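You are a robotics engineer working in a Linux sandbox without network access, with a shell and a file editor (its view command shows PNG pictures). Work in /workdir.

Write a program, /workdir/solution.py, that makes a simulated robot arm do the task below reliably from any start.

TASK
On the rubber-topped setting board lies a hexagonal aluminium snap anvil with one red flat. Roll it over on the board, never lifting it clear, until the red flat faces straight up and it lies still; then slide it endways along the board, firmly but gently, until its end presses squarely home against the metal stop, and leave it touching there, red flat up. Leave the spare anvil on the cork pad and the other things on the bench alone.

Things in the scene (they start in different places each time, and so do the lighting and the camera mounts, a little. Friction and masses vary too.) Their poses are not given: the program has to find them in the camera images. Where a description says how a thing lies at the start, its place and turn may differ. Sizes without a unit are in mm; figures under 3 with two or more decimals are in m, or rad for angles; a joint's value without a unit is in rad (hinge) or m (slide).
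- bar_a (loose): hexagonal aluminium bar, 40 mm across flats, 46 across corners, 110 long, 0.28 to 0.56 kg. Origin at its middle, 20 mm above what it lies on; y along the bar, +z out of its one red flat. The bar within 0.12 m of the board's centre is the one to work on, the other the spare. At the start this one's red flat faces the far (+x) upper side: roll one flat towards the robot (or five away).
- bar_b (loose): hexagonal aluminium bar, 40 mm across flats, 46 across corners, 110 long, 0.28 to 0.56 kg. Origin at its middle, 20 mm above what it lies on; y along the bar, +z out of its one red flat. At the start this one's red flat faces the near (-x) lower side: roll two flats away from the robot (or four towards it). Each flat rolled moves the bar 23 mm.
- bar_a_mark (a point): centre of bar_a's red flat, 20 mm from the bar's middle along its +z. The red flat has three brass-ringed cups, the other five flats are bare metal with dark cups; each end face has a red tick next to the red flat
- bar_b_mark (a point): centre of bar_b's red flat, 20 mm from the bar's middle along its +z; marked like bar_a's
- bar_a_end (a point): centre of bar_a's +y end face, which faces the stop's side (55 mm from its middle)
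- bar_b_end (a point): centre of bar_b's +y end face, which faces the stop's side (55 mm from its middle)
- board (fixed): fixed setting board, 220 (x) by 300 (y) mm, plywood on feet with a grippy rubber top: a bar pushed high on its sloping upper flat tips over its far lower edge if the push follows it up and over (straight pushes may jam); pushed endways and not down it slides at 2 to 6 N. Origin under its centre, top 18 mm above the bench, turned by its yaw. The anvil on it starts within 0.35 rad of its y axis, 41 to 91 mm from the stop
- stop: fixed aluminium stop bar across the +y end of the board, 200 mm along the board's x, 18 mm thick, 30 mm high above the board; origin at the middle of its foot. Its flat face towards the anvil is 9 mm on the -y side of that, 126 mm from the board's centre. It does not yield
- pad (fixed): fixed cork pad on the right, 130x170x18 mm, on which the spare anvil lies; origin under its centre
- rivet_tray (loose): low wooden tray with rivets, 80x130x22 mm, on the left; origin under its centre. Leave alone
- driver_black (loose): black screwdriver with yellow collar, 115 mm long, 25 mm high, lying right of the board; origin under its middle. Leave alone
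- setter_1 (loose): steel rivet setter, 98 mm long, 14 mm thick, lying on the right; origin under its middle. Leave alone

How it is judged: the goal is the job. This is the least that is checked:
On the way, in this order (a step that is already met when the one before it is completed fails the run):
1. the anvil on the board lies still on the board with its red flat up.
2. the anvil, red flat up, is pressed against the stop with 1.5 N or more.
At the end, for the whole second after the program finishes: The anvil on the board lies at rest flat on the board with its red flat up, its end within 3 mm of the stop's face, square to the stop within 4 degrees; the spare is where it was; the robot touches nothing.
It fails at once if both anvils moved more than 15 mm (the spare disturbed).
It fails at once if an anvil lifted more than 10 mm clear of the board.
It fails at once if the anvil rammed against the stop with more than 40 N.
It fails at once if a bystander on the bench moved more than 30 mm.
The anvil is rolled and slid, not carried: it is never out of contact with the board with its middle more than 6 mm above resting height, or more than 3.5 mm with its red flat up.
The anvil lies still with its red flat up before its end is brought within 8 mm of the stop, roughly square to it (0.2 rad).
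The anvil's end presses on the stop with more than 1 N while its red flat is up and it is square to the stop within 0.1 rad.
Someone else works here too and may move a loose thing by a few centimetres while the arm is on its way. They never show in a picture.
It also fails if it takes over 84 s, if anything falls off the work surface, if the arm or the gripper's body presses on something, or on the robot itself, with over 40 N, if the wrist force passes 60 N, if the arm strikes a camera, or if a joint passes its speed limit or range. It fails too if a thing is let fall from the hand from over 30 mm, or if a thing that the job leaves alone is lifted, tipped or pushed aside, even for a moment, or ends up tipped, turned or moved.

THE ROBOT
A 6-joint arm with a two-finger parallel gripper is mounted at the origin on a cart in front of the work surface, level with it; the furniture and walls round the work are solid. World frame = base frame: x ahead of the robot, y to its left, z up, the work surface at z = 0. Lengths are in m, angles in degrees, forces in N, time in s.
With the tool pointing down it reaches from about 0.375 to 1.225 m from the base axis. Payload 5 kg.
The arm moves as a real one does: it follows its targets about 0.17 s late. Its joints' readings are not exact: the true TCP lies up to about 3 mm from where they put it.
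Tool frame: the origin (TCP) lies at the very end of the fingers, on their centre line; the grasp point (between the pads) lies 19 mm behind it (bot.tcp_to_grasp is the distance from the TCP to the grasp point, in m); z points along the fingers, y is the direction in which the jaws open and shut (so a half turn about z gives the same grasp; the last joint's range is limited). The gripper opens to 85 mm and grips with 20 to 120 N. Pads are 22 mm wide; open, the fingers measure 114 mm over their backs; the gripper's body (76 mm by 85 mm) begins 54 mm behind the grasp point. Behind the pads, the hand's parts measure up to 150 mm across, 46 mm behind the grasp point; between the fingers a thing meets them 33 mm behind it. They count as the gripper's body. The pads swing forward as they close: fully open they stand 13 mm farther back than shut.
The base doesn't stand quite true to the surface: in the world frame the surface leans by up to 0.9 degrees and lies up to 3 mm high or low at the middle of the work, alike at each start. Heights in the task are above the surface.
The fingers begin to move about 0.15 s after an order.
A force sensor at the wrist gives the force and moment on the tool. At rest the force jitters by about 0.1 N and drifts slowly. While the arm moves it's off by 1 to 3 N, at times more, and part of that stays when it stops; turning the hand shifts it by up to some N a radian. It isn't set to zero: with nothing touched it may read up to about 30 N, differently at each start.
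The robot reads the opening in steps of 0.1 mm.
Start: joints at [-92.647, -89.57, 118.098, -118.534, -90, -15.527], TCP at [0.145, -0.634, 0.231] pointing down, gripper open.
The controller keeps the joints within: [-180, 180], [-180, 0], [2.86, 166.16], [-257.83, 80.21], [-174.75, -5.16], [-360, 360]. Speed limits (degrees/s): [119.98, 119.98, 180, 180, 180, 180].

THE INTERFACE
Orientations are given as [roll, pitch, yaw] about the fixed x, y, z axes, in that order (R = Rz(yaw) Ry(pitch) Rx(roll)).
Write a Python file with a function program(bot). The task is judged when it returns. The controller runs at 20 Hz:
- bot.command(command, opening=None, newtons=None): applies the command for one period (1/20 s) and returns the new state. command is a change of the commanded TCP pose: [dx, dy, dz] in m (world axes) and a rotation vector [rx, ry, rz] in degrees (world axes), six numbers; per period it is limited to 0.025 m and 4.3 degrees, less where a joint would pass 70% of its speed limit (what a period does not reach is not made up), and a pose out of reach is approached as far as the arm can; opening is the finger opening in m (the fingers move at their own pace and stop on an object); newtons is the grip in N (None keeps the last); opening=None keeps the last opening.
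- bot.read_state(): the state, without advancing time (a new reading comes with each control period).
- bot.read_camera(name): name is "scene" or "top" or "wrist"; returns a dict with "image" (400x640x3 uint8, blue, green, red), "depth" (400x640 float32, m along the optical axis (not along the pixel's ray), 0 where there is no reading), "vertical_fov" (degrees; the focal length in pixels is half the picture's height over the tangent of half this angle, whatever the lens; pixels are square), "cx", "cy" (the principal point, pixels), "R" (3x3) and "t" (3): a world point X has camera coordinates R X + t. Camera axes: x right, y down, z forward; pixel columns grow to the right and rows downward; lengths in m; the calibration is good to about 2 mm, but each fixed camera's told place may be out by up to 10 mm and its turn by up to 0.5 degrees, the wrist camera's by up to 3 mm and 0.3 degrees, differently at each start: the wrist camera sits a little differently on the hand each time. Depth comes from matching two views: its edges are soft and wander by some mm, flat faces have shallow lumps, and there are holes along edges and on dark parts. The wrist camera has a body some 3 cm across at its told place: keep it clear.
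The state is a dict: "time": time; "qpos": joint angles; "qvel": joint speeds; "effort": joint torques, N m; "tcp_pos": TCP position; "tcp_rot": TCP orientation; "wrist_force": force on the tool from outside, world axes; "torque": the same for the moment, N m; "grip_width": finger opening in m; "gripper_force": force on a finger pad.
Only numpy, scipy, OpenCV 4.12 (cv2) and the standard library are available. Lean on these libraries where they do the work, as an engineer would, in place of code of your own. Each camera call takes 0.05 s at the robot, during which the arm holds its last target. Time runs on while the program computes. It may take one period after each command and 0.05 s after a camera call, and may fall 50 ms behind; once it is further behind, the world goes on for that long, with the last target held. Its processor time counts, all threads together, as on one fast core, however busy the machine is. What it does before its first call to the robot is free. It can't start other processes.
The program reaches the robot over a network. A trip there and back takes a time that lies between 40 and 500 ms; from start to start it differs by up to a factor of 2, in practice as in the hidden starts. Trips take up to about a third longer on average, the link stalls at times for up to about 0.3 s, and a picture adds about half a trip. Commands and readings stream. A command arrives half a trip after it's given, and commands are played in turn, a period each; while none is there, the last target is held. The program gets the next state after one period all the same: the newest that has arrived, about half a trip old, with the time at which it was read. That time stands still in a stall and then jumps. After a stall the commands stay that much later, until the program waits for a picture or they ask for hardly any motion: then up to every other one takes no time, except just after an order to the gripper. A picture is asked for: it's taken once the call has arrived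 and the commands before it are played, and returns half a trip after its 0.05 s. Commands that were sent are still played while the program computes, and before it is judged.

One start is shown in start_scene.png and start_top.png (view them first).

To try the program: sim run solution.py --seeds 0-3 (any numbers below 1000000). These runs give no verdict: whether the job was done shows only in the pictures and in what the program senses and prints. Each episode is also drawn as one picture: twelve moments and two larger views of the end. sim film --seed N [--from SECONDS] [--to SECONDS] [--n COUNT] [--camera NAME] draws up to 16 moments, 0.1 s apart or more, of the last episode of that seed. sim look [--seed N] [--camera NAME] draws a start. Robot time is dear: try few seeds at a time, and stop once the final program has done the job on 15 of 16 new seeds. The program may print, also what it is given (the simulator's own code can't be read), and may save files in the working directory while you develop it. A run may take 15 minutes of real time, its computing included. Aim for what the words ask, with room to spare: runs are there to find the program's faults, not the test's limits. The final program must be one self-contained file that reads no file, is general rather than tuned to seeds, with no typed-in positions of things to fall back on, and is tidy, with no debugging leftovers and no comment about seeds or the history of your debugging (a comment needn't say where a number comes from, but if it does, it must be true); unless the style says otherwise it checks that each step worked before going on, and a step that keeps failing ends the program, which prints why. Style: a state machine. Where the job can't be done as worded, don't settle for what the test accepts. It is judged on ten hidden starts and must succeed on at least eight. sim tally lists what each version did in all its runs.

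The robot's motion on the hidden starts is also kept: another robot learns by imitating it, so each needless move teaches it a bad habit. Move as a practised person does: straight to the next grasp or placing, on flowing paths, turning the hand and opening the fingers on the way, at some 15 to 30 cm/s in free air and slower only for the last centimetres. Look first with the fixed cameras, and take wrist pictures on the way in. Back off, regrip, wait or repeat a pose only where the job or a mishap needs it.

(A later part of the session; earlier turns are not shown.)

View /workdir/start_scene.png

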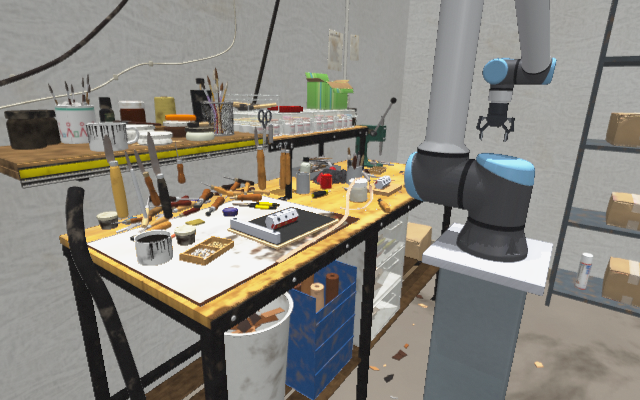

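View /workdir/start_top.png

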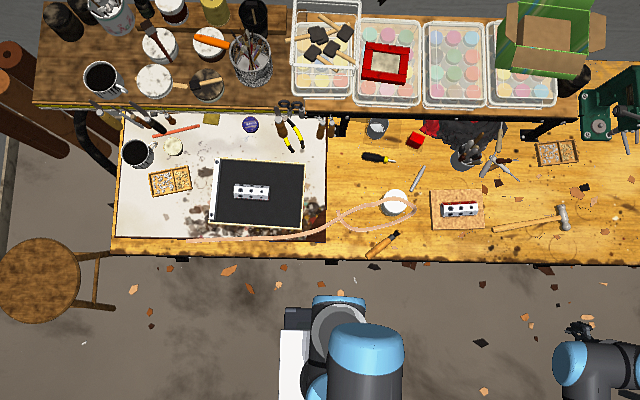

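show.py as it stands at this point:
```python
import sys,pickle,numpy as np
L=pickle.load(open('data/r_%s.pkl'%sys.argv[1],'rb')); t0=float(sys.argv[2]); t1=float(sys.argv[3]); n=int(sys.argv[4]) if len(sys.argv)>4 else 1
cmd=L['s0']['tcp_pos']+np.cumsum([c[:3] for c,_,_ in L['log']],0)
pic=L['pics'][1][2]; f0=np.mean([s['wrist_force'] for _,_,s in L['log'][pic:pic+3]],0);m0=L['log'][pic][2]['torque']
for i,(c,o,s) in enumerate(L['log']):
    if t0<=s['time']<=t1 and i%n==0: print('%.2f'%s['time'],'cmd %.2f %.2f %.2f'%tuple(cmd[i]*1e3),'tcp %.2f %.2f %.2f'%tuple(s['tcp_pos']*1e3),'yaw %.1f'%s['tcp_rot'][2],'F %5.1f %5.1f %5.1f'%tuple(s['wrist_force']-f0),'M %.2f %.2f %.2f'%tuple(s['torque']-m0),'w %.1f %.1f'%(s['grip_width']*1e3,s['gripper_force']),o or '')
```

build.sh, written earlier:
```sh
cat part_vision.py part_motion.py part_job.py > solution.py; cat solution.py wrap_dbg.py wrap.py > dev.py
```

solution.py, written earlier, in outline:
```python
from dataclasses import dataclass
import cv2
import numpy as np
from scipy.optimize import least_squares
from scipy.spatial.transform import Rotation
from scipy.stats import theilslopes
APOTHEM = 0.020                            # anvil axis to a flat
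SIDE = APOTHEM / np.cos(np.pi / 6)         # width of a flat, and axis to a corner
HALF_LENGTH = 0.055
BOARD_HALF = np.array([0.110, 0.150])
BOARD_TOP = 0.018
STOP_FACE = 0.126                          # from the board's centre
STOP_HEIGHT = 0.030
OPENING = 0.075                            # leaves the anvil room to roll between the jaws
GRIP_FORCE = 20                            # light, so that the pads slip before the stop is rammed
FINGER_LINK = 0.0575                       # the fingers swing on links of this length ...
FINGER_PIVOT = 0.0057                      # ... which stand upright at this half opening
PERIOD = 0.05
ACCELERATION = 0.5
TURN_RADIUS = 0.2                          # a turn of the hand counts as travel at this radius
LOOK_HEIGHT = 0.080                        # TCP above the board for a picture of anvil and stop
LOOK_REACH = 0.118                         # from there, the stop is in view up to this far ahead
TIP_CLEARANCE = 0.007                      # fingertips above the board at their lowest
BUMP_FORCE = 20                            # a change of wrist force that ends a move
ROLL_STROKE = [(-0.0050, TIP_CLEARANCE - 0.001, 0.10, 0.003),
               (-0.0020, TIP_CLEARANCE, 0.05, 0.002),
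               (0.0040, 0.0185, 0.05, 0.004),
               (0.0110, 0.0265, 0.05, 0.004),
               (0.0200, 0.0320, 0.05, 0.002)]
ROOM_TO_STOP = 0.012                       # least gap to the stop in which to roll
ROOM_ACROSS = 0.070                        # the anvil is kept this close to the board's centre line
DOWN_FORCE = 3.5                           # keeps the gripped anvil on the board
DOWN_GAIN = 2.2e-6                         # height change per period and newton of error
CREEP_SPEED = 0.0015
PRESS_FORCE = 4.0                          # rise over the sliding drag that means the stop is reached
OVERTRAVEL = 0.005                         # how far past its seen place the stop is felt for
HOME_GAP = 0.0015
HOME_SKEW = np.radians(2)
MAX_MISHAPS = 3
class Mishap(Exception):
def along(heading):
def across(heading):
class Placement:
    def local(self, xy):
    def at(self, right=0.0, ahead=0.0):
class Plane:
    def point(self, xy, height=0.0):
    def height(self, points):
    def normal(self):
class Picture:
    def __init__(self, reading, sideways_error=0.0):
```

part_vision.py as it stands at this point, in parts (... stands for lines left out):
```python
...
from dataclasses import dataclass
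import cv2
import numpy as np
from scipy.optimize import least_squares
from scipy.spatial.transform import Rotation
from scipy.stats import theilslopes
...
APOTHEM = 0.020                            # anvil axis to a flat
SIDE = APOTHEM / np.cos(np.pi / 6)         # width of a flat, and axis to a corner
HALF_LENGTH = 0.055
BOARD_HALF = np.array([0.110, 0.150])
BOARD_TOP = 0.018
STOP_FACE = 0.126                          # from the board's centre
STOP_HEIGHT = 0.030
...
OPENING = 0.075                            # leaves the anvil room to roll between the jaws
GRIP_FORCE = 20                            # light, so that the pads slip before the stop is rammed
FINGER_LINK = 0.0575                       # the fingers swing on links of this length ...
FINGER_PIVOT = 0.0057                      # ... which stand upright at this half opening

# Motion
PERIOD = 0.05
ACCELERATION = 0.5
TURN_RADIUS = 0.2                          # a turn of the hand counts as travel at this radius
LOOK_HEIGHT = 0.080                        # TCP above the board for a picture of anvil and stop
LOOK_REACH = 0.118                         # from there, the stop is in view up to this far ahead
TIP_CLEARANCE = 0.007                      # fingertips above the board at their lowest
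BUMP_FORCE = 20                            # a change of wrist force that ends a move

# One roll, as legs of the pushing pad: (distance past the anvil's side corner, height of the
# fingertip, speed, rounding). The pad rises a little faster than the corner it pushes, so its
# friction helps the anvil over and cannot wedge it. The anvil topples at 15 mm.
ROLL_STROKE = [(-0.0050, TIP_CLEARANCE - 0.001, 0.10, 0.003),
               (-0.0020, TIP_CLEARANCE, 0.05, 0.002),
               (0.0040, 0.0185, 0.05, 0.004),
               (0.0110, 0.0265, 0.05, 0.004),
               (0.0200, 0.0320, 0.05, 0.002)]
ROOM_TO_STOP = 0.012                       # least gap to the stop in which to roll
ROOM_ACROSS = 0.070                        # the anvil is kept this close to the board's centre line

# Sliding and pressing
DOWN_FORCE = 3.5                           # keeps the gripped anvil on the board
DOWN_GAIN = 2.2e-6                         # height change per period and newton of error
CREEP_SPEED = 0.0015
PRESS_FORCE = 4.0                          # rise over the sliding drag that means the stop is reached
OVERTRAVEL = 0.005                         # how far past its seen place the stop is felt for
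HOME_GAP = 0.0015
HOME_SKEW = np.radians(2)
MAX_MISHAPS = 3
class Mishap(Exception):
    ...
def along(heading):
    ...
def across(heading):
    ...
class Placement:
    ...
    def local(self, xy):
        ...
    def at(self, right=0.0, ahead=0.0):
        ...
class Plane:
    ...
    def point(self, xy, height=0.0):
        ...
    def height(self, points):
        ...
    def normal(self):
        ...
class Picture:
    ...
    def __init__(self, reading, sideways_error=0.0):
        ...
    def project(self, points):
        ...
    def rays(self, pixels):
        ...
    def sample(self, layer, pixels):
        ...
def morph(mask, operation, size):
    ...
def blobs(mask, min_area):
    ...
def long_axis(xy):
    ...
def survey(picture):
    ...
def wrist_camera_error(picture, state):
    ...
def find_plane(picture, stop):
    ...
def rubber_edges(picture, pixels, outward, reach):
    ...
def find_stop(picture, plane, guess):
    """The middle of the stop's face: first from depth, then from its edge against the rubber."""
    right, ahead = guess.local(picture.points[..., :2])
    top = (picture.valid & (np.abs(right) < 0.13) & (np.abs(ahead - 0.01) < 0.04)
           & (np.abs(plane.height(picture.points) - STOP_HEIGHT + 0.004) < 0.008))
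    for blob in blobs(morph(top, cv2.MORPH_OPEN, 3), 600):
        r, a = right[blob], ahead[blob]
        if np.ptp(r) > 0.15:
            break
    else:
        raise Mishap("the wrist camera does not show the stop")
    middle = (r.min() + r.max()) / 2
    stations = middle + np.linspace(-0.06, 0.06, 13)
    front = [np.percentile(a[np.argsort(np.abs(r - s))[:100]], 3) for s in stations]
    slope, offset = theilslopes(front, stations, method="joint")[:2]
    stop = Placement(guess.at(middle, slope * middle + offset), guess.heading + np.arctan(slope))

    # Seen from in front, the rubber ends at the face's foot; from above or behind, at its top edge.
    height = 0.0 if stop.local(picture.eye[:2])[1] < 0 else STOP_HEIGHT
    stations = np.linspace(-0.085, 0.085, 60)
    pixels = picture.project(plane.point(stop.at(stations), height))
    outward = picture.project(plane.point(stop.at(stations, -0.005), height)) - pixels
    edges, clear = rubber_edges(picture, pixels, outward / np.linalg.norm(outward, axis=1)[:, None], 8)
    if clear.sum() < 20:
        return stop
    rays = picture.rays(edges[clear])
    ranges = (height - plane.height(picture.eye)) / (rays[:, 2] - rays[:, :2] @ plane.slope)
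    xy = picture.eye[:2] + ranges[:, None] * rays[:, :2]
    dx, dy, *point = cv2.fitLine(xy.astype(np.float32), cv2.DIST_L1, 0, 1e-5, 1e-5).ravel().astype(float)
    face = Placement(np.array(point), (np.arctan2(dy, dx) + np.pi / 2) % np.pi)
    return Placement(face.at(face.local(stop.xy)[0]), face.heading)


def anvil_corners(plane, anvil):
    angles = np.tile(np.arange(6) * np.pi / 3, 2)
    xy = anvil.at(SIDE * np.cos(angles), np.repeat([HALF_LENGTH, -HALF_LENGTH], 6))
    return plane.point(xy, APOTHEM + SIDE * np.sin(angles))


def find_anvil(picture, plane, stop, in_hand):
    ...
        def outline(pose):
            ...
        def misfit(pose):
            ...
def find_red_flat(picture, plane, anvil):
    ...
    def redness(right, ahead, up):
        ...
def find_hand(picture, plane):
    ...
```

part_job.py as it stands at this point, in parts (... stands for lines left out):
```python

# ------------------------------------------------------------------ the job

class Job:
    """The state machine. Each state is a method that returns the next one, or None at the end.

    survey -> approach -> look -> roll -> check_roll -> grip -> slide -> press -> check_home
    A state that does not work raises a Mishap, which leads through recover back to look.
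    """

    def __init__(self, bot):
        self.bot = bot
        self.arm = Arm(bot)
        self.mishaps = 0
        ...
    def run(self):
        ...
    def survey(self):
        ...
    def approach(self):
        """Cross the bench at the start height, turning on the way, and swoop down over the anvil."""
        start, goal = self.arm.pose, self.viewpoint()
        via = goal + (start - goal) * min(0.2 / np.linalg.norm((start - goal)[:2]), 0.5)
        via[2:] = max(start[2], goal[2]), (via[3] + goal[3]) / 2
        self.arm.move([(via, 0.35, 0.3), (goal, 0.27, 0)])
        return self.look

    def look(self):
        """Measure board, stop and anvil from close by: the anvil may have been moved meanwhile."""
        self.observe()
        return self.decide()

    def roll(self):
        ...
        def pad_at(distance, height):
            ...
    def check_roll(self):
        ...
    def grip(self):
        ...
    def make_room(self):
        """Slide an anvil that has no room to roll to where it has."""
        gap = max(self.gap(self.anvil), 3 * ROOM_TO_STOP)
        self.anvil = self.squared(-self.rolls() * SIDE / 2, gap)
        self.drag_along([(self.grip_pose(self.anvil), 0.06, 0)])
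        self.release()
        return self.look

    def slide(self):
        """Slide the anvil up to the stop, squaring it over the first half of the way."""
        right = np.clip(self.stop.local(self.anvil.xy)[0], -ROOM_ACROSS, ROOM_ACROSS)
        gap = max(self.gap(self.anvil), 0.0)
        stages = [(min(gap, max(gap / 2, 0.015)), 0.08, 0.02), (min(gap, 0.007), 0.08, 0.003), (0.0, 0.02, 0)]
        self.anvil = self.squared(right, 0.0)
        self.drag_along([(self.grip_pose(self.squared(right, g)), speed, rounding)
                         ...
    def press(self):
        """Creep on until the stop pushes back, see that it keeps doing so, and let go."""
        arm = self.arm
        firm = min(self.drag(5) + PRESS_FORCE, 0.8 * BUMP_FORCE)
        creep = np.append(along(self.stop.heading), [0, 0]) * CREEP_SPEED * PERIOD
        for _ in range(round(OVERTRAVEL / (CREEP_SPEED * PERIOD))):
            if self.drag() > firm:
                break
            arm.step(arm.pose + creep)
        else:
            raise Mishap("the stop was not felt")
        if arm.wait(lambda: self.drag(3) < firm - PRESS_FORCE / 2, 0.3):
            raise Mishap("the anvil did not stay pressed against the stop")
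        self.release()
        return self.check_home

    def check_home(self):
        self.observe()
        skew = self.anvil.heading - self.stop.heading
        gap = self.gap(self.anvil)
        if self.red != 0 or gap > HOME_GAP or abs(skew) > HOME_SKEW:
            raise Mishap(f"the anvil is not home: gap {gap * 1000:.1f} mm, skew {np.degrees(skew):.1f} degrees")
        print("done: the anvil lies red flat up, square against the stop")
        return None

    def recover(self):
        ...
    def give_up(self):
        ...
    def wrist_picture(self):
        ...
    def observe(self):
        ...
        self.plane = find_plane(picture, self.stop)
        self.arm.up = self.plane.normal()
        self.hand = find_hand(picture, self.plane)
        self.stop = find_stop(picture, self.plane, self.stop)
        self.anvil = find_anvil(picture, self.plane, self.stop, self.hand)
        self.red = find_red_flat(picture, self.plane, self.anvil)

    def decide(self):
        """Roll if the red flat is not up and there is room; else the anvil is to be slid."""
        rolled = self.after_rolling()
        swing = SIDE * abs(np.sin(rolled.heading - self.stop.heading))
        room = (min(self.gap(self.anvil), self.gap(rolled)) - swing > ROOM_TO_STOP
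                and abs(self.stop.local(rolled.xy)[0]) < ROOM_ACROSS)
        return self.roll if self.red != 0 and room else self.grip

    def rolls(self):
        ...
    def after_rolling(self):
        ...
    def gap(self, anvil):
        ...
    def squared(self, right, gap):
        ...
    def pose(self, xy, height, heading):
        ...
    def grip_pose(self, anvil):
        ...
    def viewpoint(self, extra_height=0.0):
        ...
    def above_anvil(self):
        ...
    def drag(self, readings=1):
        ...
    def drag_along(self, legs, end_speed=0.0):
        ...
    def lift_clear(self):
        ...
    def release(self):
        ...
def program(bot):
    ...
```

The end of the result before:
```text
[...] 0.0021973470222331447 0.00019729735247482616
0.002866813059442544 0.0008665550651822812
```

```bash
cd /workdir; sed -i 's/(0.0200, 0.0320, 0.05, 0.002)/(0.0225, 0.0330, 0.05, 0.002)/' part_vision.py; sh build.sh; sim run dev.py --seeds 2-5
```

```text
seed 2: ran (14.73 s)
  peaks (forces smoothed over 0.04 s; joint_speed as a share of its limit): {'wrist_N': 20.1, 'joint_speed': 0.35}
  printed:
    obs t=4.7 prior [ -21.5 -119.1] now [ -23.3 -112.9] skew 3.5 (prior 3.0) gap 57.98 red -2 x 0.563 cam 2.1
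    rolled off by [-0.9  0.2] -0.1 deg maxF [2.  0.7 1.1]
    slide Fz 3.9..7.4 sink -0.08 drag 7.2; press max 10.2, over 1.5N for 0.75 s, creep 1.65 mm final F [0.1 0.3 0.5]
    obs t=13.1 prior [ 21.9 -55. ] now [ 26.7 -54.8] skew 0.0 (prior 0.0) gap -0.17 red 0 x 0.616 cam 2.1
    done: the anvil lies red flat up, square against the stop
    /workdir/data/r_1308.pkl
seed 3: ran (14.34 s, 0.05 s of it while the program computed)
  peaks (forces smoothed over 0.04 s; joint_speed as a share of its limit): {'wrist_N': 19.01, 'joint_speed': 0.33}
  printed:
    obs t=4.5 prior [  -1.8 -136.5] now [  -1.  -140.7] skew -0.1 (prior -0.5) gap 85.75 red -2 x 0.568 cam 2.0
    rolled off by [-0.2  0.4] 0.0 deg maxF [1.4 0.8 1.7]
    slide Fz 3.1..8.2 sink -0.13 drag 6.8; press max 9.3, over 1.5N for 0.75 s, creep 1.28 mm final F [0.4 0.5 0.6]
    obs t=12.7 prior [ 45. -55.] now [ 48.4 -54.9] skew -0.0 (prior 0.0) gap -0.06 red 0 x 0.612 cam 2.0
    done: the anvil lies red flat up, square against the stop
    /workdir/data/r_1309.pkl
seed 4: ran (12.9 s)
  peaks (forces smoothed over 0.04 s; joint_speed as a share of its limit): {'wrist_N': 24.84, 'joint_speed': 0.37}
  printed:
    obs t=4.7 prior [   4.5 -117.8] now [   4.1 -119.7] skew -0.9 (prior 0.6) gap 64.70 red 1 x 0.577 cam 1.9
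    rolled off by [-0.1  0. ] -0.1 deg maxF [1.1 1.8 1.5]
    slide Fz 4.9..9.4 sink -0.16 drag 7.7; press max 12.7, over 1.5N for 0.65 s, creep 0.68 mm final F [-0.4 -0.1  1. ]
    obs t=11.3 prior [-19. -55.] now [-18.5 -54.7] skew 0.5 (prior 0.0) gap -0.34 red 0 x 0.562 cam 1.9
    done: the anvil lies red flat up, square against the stop
    /workdir/data/r_1307.pkl
seed 5: ran (14.81 s, 0.06 s of it while the program computed)
  peaks (forces smoothed over 0.04 s; joint_speed as a share of its limit): {'wrist_N': 17.56, 'joint_speed': 0.36}
  printed:
    obs t=4.8 prior [ -31.9 -102.1] now [-33.8 -95.9] skew 2.4 (prior 5.1) gap 40.99 red -2 x 0.567 cam 2.6
    rolled off by [-0.5  0.5] -0.1 deg maxF [1.9 0.6 1.5]
    slide Fz 3.4..6.1 sink -0.04 drag 5.0; press max 10.1, over 1.5N for 0.75 s, creep 1.65 mm final F [-0.2  0.1 -0.1]
    obs t=13.1 prior [ 11.9 -55. ] now [ 15.5 -54.8] skew -0.1 (prior 0.0) gap -0.17 red 0 x 0.616 cam 2.6
    done: the anvil lies red flat up, square against the stop
    /workdir/data/r_1306.pkl
seed 2 drawn, picture: /workdir/pics/film_12_2.png
seed 3 drawn, picture: /workdir/pics/film_12_3.png
seed 4 drawn, picture: /workdir/pics/film_12_4.png
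seed 5 drawn, picture: /workdir/pics/film_12_5.png
4 run
```

```bash
cd /workdir; python3 show.py 1307 6.6 11.5 2; sim film --seed 2 --from 5.6 --to 8.9 --n 16 --camera wrist
```

View /workdir/pics/film_12_4.png

```text
6.62 cmd 552.83 288.68 36.86 tcp 561.39 287.49 25.13 yaw 82.3 F   2.5   0.5  -0.7 M 0.02 -0.23 -0.08 w 75.0 0.4 0.075
6.72 cmd 549.03 289.19 39.90 tcp 558.99 287.83 29.03 yaw 82.3 F   2.5   0.6  -0.8 M 0.04 -0.21 -0.08 w 75.0 0.3 0.075
6.82 cmd 544.83 289.76 42.35 tcp 556.15 288.23 32.87 yaw 82.3 F   2.4   0.9  -0.8 M 0.06 -0.17 -0.08 w 75.0 0.2 0.075
6.92 cmd 541.31 290.24 44.35 tcp 552.89 288.68 36.42 yaw 82.3 F   2.3   0.7   0.0 M 0.05 -0.13 -0.08 w 75.0 0.1 0.075
7.01 cmd 541.46 290.22 43.24 tcp 549.47 289.15 39.21 yaw 82.3 F   2.3   0.7   0.0 M 0.07 -0.07 -0.08 w 75.0 0.0 0.075
7.12 cmd 544.79 289.77 38.57 tcp 545.25 289.73 41.98 yaw 82.3 F   1.7   0.6  -0.2 M 0.08 -0.03 -0.08 w 75.0 0.0 0.075
7.22 cmd 548.76 289.23 33.00 tcp 542.80 290.08 43.23 yaw 82.3 F   1.5   0.5   0.3 M 0.07 0.01 -0.08 w 75.0 0.0 0.075
7.32 cmd 552.47 288.72 27.79 tcp 543.03 290.01 41.89 yaw 82.3 F   1.7   0.6   0.8 M 0.08 0.01 -0.09 w 75.0 0.0 0.075
7.42 cmd 553.86 288.54 25.84 tcp 545.41 289.73 38.10 yaw 82.3 F   1.5   0.9   0.0 M 0.07 -0.02 -0.09 w 75.0 0.0 0.075
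7.78 cmd 553.81 288.56 25.84 tcp 553.36 288.57 26.43 yaw 82.3 F   1.7   0.5  -0.2 M 0.07 -0.06 -0.08 w 75.0 0.0 0.03
7.88 cmd 553.81 288.56 25.84 tcp 553.68 288.54 26.03 yaw 82.3 F   2.0   0.7  -0.1 M 0.07 -0.06 -0.08 w 75.0 0.0 0.03
7.97 cmd 553.81 288.56 25.84 tcp 553.77 288.55 25.89 yaw 82.2 F   1.8   0.9  -0.3 M 0.07 -0.04 -0.08 w 74.5 0.0 0.03
8.07 cmd 553.81 288.56 25.84 tcp 553.79 288.56 25.86 yaw 82.2 F   1.8   0.8  -0.1 M 0.08 -0.05 -0.08 w 61.0 0.0 0.03
8.18 cmd 553.81 288.56 25.84 tcp 553.80 288.56 25.85 yaw 82.2 F   1.7   0.9   0.1 M 0.07 -0.11 -0.08 w 46.0 0.5 0.03
8.28 cmd 553.88 289.15 25.85 tcp 553.85 288.57 26.00 yaw 82.2 F  -1.4  -0.3   6.5 M -0.26 0.89 -0.09 w 45.0 19.5 0.03
8.38 cmd 554.43 293.81 25.86 tcp 553.86 288.56 26.00 yaw 82.2 F  -1.2  -0.2   6.2 M -0.25 0.85 -0.08 w 45.0 19.5 0.03
8.47 cmd 555.34 301.44 25.87 tcp 553.83 288.72 25.99 yaw 82.2 F  -2.6  -3.7   8.1 M -1.19 1.20 -0.07 w 45.0 19.6 0.03
8.57 cmd 556.26 309.12 25.89 tcp 554.17 290.13 26.02 yaw 82.2 F   0.4  -6.3   4.9 M -1.72 0.25 -0.08 w 45.0 19.6 0.03
8.68 cmd 557.18 316.81 25.90 tcp 554.79 294.69 26.03 yaw 82.4 F   1.1  -5.9   4.8 M -1.61 0.18 -0.08 w 45.0 19.7 0.03
8.78 cmd 558.10 324.52 25.91 tcp 555.62 301.17 26.06 yaw 82.6 F   1.2  -5.6   5.2 M -1.63 0.18 -0.08 w 45.0 19.7 0.03
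8.88 cmd 559.02 332.24 25.91 tcp 556.52 308.43 26.09 yaw 82.8 F   1.0  -6.0   5.6 M -1.70 0.19 -0.08 w 45.0 19.8 0.03
8.97 cmd 559.95 339.96 25.92 tcp 557.37 315.34 26.12 yaw 82.9 F   1.7  -6.2   5.9 M -1.80 0.20 -0.08 w 45.0 19.8 0.03
9.07 cmd 560.70 346.24 25.94 tcp 558.40 323.63 26.16 yaw 83.1 F   0.8  -6.9   7.0 M -1.92 0.21 -0.08 w 45.0 19.8 0.03
9.18 cmd 561.01 348.90 25.95 tcp 559.35 331.31 26.19 yaw 83.1 F   0.5  -7.0   7.5 M -2.01 0.23 -0.08 w 45.0 19.9 0.03
9.28 cmd 561.24 350.83 25.97 tcp 560.25 338.64 26.23 yaw 83.2 F   1.2  -7.3   7.4 M -1.99 0.23 -0.07 w 45.0 19.9 0.03
9.38 cmd 561.43 352.42 25.99 tcp 560.90 344.12 26.25 yaw 83.2 F   0.9  -7.0   7.9 M -2.05 0.22 -0.07 w 45.0 19.9 0.03
9.47 cmd 561.45 352.57 25.99 tcp 561.30 347.58 26.27 yaw 83.2 F   1.1  -7.4   8.3 M -2.14 0.23 -0.07 w 45.0 19.9 0.03
9.57 cmd 561.47 352.72 25.99 tcp 561.59 349.98 26.29 yaw 83.2 F   1.0  -7.8   8.3 M -2.16 0.21 -0.07 w 45.0 19.9 0.03
9.67 cmd 561.49 352.87 25.99 tcp 561.74 351.27 26.31 yaw 83.2 F   1.2  -7.6   8.1 M -2.16 0.21 -0.07 w 45.0 19.9 0.03
9.78 cmd 561.50 353.02 25.99 tcp 561.81 351.93 26.30 yaw 83.2 F   0.3 -10.8   9.2 M -2.97 0.40 -0.06 w 45.0 20.0 0.03
9.88 cmd 561.51 353.09 25.99 tcp 561.82 352.01 26.29 yaw 83.2 F  -1.0 -14.2  11.6 M -3.95 0.73 -0.05 w 45.0 20.1 0.03
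9.97 cmd 561.51 353.09 25.99 tcp 561.82 352.06 26.27 yaw 83.2 F  -1.5 -16.8  13.0 M -4.60 0.92 -0.04 w 45.0 20.2 0.03
10.07 cmd 561.51 353.09 25.99 tcp 561.83 352.10 26.27 yaw 83.2 F  -2.1 -18.5  13.8 M -5.09 1.07 -0.03 w 45.0 20.3 0.03
10.18 cmd 561.51 353.09 25.99 tcp 561.84 352.11 26.26 yaw 83.2 F  -2.3 -19.2  14.3 M -5.27 1.14 -0.02 w 45.0 20.3 0.075
10.28 cmd 561.51 353.09 25.99 tcp 561.84 352.12 26.26 yaw 83.2 F  -2.5 -19.3  14.3 M -5.33 1.15 -0.03 w 45.0 20.3 0.075
10.37 cmd 561.51 353.09 25.99 tcp 561.84 352.11 26.26 yaw 83.1 F  -2.3 -19.4  14.3 M -5.34 1.15 -0.03 w 45.0 20.3 0.075
10.47 cmd 561.51 353.09 25.99 tcp 561.62 352.79 26.11 yaw 83.2 F   1.6   0.7   0.1 M 0.10 -0.05 -0.08 w 52.1 0.0 0.075
10.57 cmd 561.51 353.09 28.36 tcp 561.53 353.05 26.02 yaw 83.2 F   1.7   0.6   0.2 M 0.07 -0.05 -0.08 w 66.6 0.0 0.075
10.68 cmd 561.51 353.09 35.45 tcp 561.52 353.08 26.02 yaw 83.2 F   1.9   0.5   0.1 M 0.07 -0.05 -0.08 w 74.9 0.0 0.075
10.78 cmd 561.51 353.09 47.27 tcp 561.44 353.06 26.65 yaw 83.2 F   1.6   0.3  -0.5 M 0.06 -0.05 -0.09 w 75.0 0.0 0.075
10.88 cmd 561.51 353.09 63.62 tcp 561.37 353.03 29.81 yaw 83.2 F   1.5   0.7  -0.8 M 0.08 -0.05 -0.08 w 75.0 0.0 0.075
10.97 cmd 561.51 353.09 79.96 tcp 561.37 353.02 36.92 yaw 83.2 F   2.0   1.0  -0.7 M 0.08 -0.05 -0.08 w 75.0 0.0 0.075
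11.07 cmd 561.51 353.09 91.78 tcp 561.43 353.04 48.42 yaw 83.2 F   1.5   1.3  -0.3 M 0.07 -0.05 -0.08 w 75.0 0.0 0.075
11.18 cmd 561.51 353.09 98.87 tcp 561.63 353.11 63.21 yaw 83.2 F   1.8   0.3   0.1 M 0.07 -0.05 -0.08 w 75.0 0.0 0.075
11.28 cmd 561.51 353.09 101.24 tcp 561.79 353.18 77.68 yaw 83.2 F   1.5   0.6   0.8 M 0.07 -0.03 -0.08 w 75.0 0.0 0.075
picture: /workdir/pics/part_0_2.png
```

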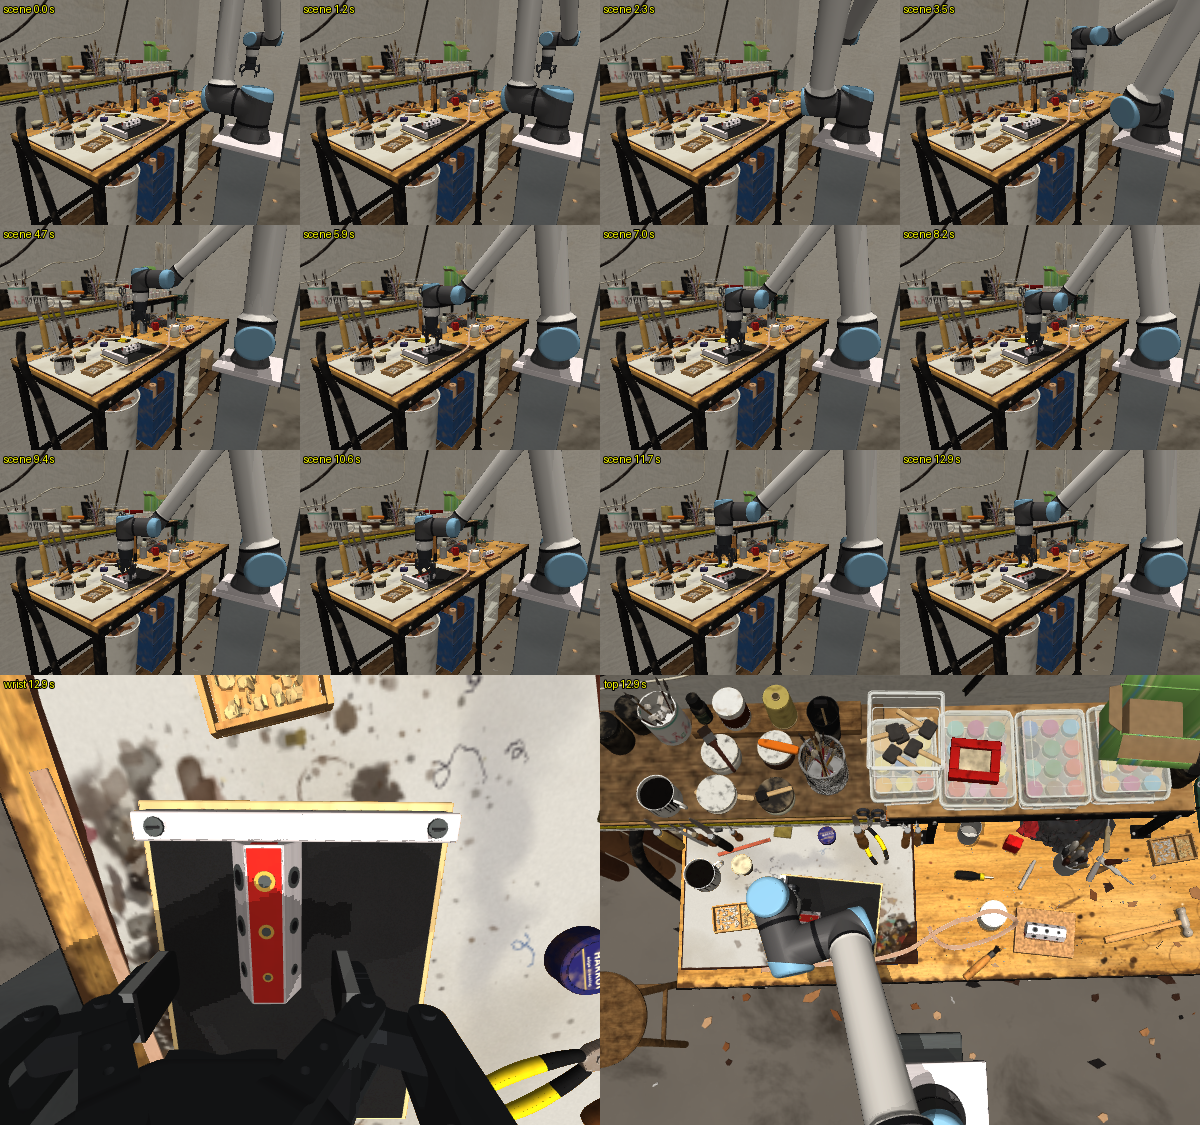

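```bash
cd /workdir; cat > t5.py <<'E'
from solution import *
import solution,pickle,glob,sys
rows=[]
for n in sys.argv[1:]:
    L=pickle.load(open('data/r_%s.pkl'%n,'rb')); pics=[c for k,c,_,_ in L['pics']]
    s0,a0=survey(Picture(pics[0])); e=wrist_camera_error(Picture(pics[1]),L['s0']); out=[]
    for c in(pics[2],pics[-1]):
        p=Picture(c,e); pl=find_plane(p,s0); st=find_stop(p,pl,s0); an=find_anvil(p,pl,st,find_hand(p,pl))
        if not out: first=st
        out.append('%.2f d%.2f r%.1f eye%.0f bar %.2f'%(np.degrees(st.heading),1e3*first.local(st.xy)[1],1e3*first.local(st.xy)[0],1e3*st.local(p.eye[:2])[1],np.degrees(an.heading)))
        im=cv2.resize(p.bgr,None,fx=4,fy=4,interpolation=cv2.INTER_CUBIC)
        for h in (0,.03):
            for q in p.project(pl.point(st.at(np.linspace(-.1,.1,21)),h)): cv2.circle(im,tuple((q*4+1.5).round().astype(int)),2,(0,200,0) if h else (255,0,255),-1)
        u,v=(p.project(pl.point(st.xy))*4).astype(int); im=cv2.copyMakeBorder(im,200,200,900,900,0); rows.append(im[v+90:v+310,u:u+1800])
    print(n,'top %.2f'%np.degrees(s0.heading),out)
cv2.imwrite('pics/v.png',np.vstack(rows))
E
python3 t5.py 1307 1308 1309 1306
```

View /workdir/pics/v.png

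View /workdir/pics/part_0_2.png

```text
1307 top 82.29 ['83.19 d0.00 r0.0 eye-46 bar 82.28', '82.78 d-0.68 r0.3 eye26 bar 83.29']
1308 top 82.79 ['82.70 d0.00 r0.0 eye-38 bar 86.17', '82.69 d0.12 r-4.0 eye26 bar 82.71']
1309 top 91.50 ['91.22 d0.00 r0.0 eye-60 bar 91.15', '91.23 d0.15 r-2.8 eye25 bar 91.20']
1306 top 86.03 ['86.00 d0.00 r0.0 eye-30 bar 88.39', '85.98 d0.59 r-3.1 eye26 bar 85.93']
```

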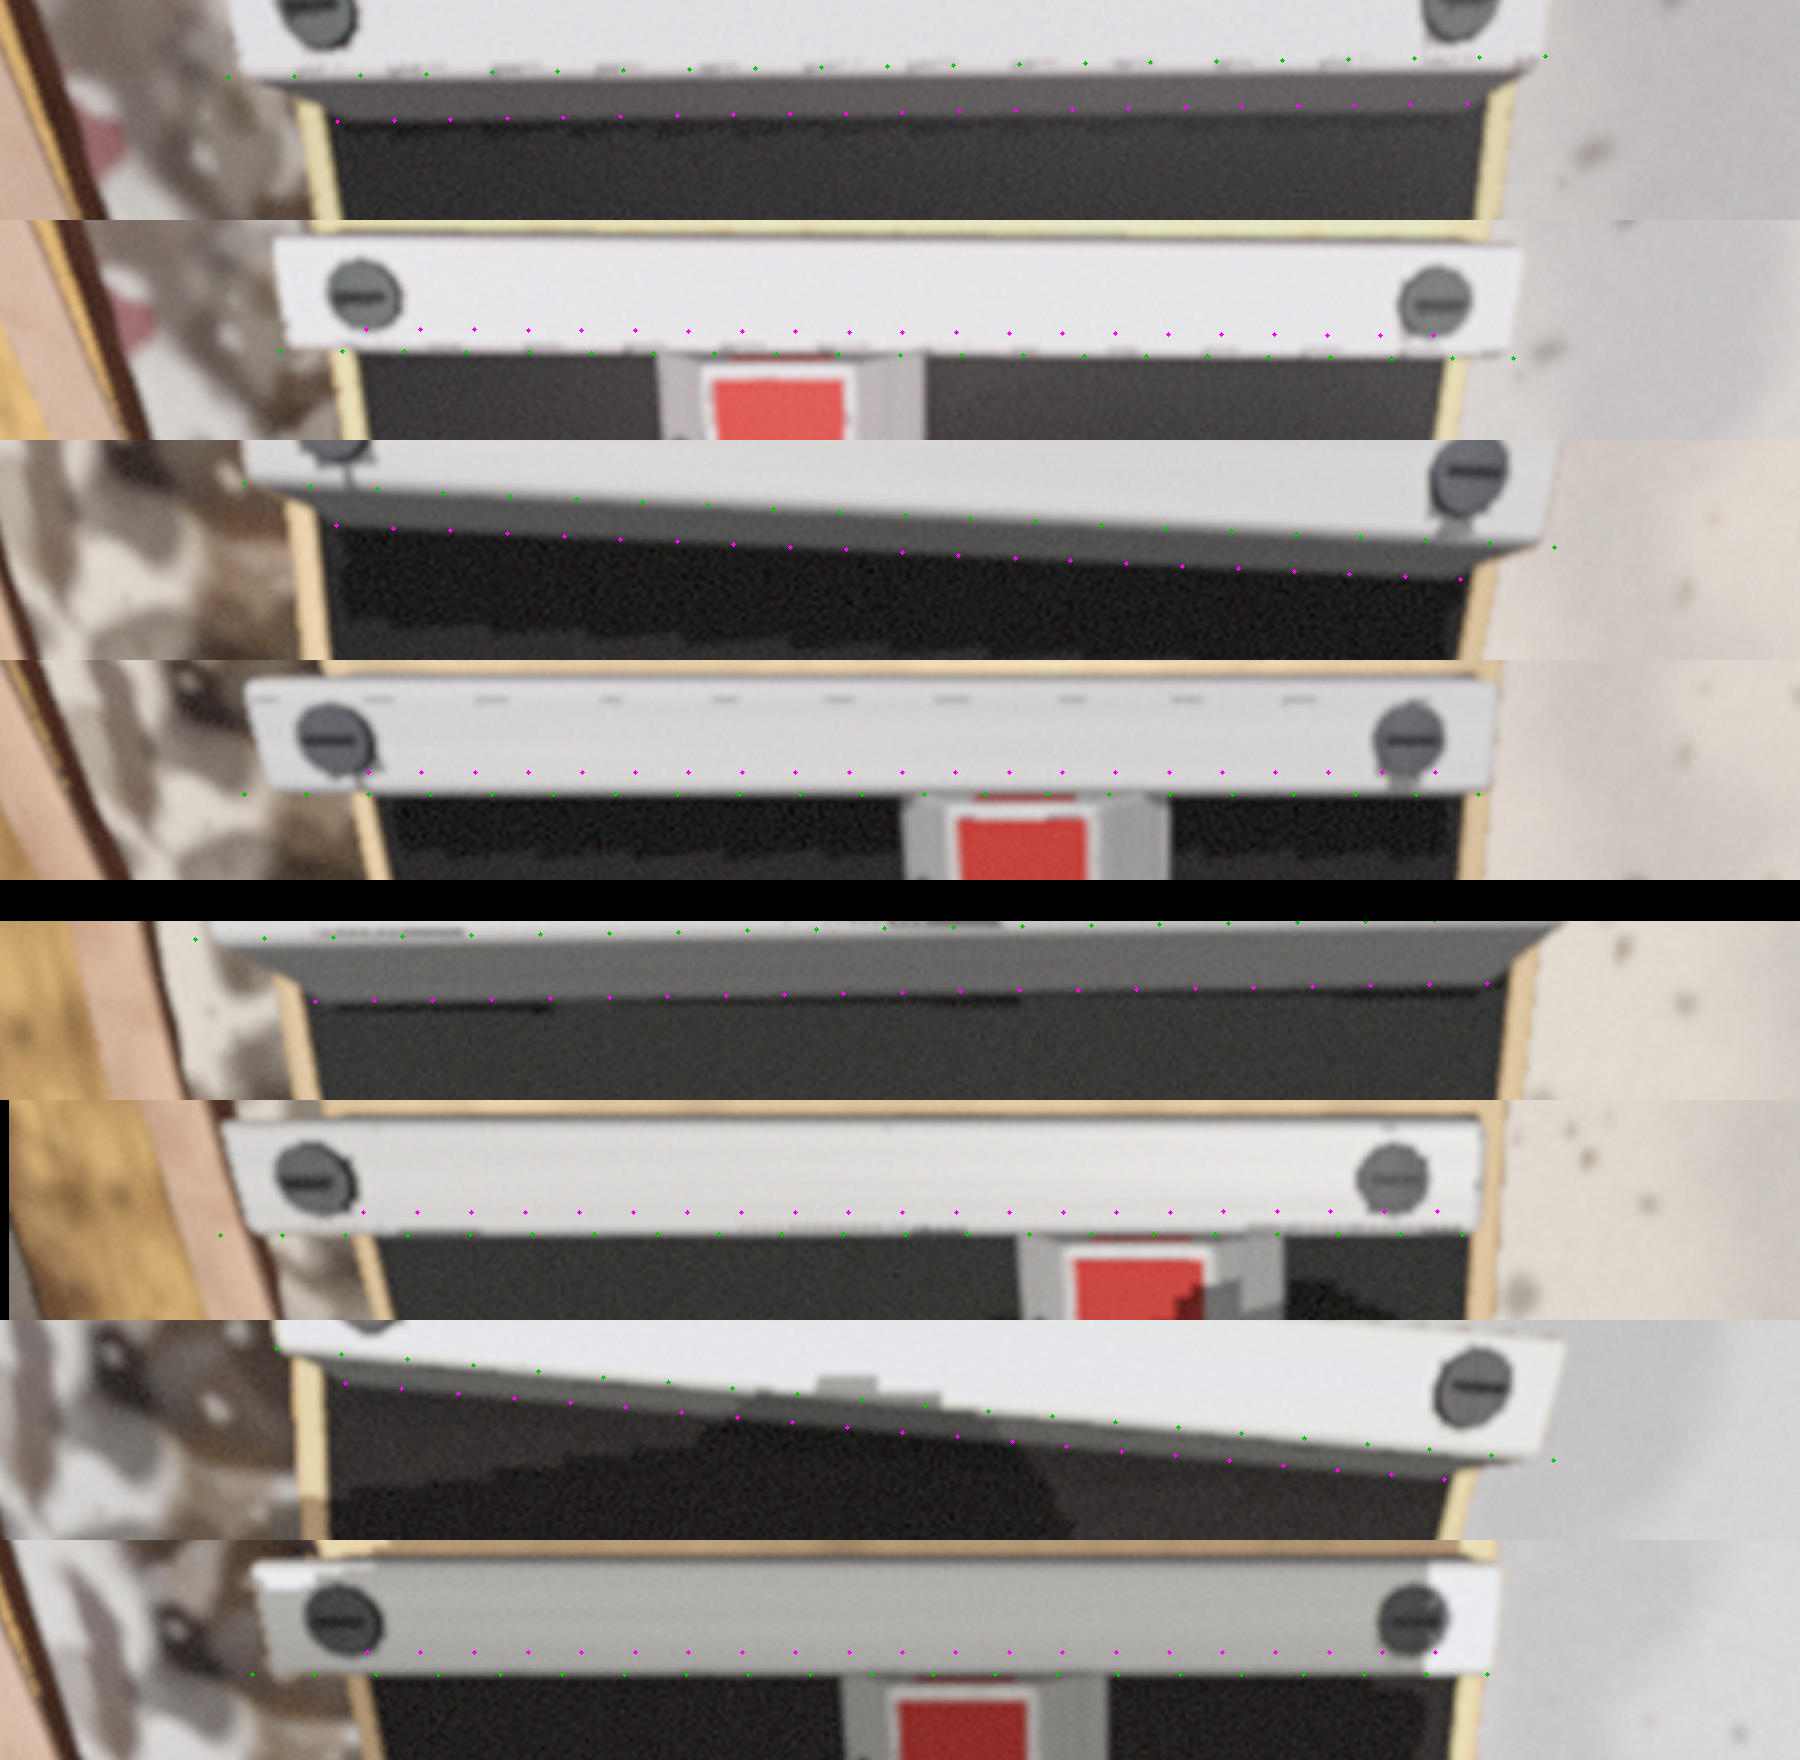

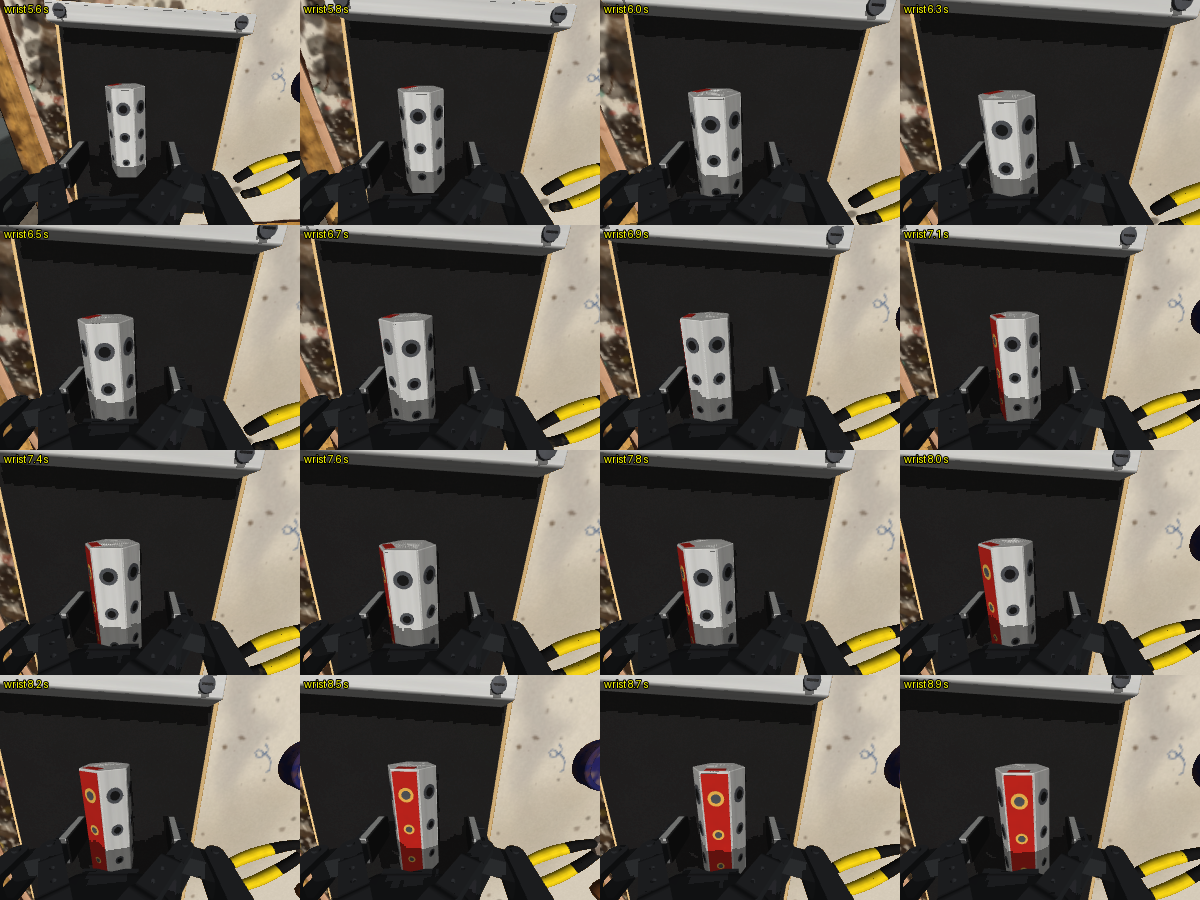

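```bash
cd /workdir; python3 - <<'E'
v=open('part_vision.py').read()
a=v.index("    # Seen from in front, the rubber ends"); b=v.index("def anvil_corners")
v=v[:a]+'''    # The picture brightens upwards across the face's top edge and, if that is in view, its foot.
    brightening = -cv2.Sobel(picture.value, cv2.CV_32F, 0, 1, ksize=5)
    heights = [STOP_HEIGHT, 0.0] if stop.local(picture.eye[:2])[1] < 0 else [STOP_HEIGHT]
    stations = np.linspace(-0.08, 0.08, 40)
    for max_shift, max_turn in ((0.006, 0.035), (0.0006, 0.006)):
        shift, turn = (g.reshape(-1, 1) for g in np.meshgrid(np.linspace(-max_shift, max_shift, 25),
                                                             np.linspace(-max_turn, max_turn, 15)))
        lines = stop.at(stations, shift + turn * stations)
        score = sum(np.nansum(picture.sample(brightening, picture.project(plane.point(lines, h))), axis=1)
                    for h in heights)
        best = score.argmax()
        stop = Placement(stop.at(ahead=shift[best, 0]), stop.heading + turn[best, 0])
    return stop


'''+v[b:]
v=v.replace("first from depth, then from its edge against the rubber.","first from depth, then from its edges in the image.")
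v=v.replace("STOP_HEIGHT + 0.004) < 0.008))","STOP_HEIGHT + 0.008) < 0.012))")
v=v.replace("LOOK_REACH = 0.118 ","LOOK_REACH = 0.110 ")
open('part_vision.py','w').write(v)
j=open('part_job.py').read()
j=j.replace("min(0.2 / np.linalg","min(0.15 / np.linalg").replace("(goal, 0.27, 0)","(goal, 0.25, 0)")
j=j.replace('''        self.observe()
        return self.decide()
''','''        self.observe()
        return self.roll if self.red != 0 and self.has_room() else self.grip
''')
j=j.replace('''        self.release()
        return self.look

    def slide''','''        self.release()
        return self.check_room

    def check_room(self):
        self.observe()
        if self.red == 0 or not self.has_room():
            raise Mishap("the anvil does not lie where it was slid to")
        return self.roll

    def slide''')
a=j.index("    def decide"); b=j.index("    def rolls")
j=j[:a]+'''    def has_room(self):
        """Whether rolling keeps the anvil clear of the stop and of the board's sides."""
        rolled = self.after_rolling()
        swing = SIDE * abs(np.sin(rolled.heading - self.stop.heading))
        return (min(self.gap(self.anvil), self.gap(rolled)) - swing > ROOM_TO_STOP
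                and abs(self.stop.local(rolled.xy)[0]) < ROOM_ACROSS)

'''+j[b:]
j=j.replace('''    A state that does not work''','''    An anvil with no room to roll goes look -> grip -> make_room -> check_room -> roll.
    A state that does not work''')
open('part_job.py','w').write(j)
E
sh build.sh; python3 t5.py 1307 1308 1309 1306; cat > t6.py <<'E'
from solution import *
import pickle,glob,time
for f in sorted(glob.glob('data/e1*')):
    D=pickle.load(open(f,'rb')); s0,_=survey(Picture(D['top']))
    for c,s,cur in D['w']:
        p=Picture(c); pl=find_plane(p,s0); t=time.process_time(); st=find_stop(p,pl,s0); print(f,s0.local(st.xy)[1].round(5),np.degrees(st.heading).round(2),round(time.process_time()-t,3))
E
python3 t6.py
```

```text
1307 top 82.29 ['82.84 d0.00 r0.0 eye-45 bar 82.28', '82.64 d0.55 r-0.4 eye26 bar 83.29']
1308 top 82.79 ['82.72 d0.00 r0.0 eye-38 bar 86.17', '82.68 d0.26 r-5.4 eye26 bar 82.71']
1309 top 91.50 ['91.15 d0.00 r0.0 eye-59 bar 91.15', '91.53 d1.02 r-3.5 eye25 bar 91.21']
1306 top 86.03 ['85.99 d0.00 r0.0 eye-30 bar 88.39', '86.24 d1.01 r-5.4 eye25 bar 85.93']
data/e1_1014.pkl -0.01623 97.64 0.019
data/e1_1014.pkl -0.01618 97.64 0.024
data/e1_1014.pkl -0.01602 97.67 0.018
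data/e1_1015.pkl -0.0007 81.6 0.024
data/e1_1015.pkl -0.00067 81.58 0.025
data/e1_1015.pkl -0.00045 81.58 0.021
data/e1_1016.pkl -0.00712 82.74 0.012
data/e1_1016.pkl -0.00721 82.7 0.018
data/e1_1016.pkl -0.00713 82.72 0.018
```

View /workdir/pics/v.png

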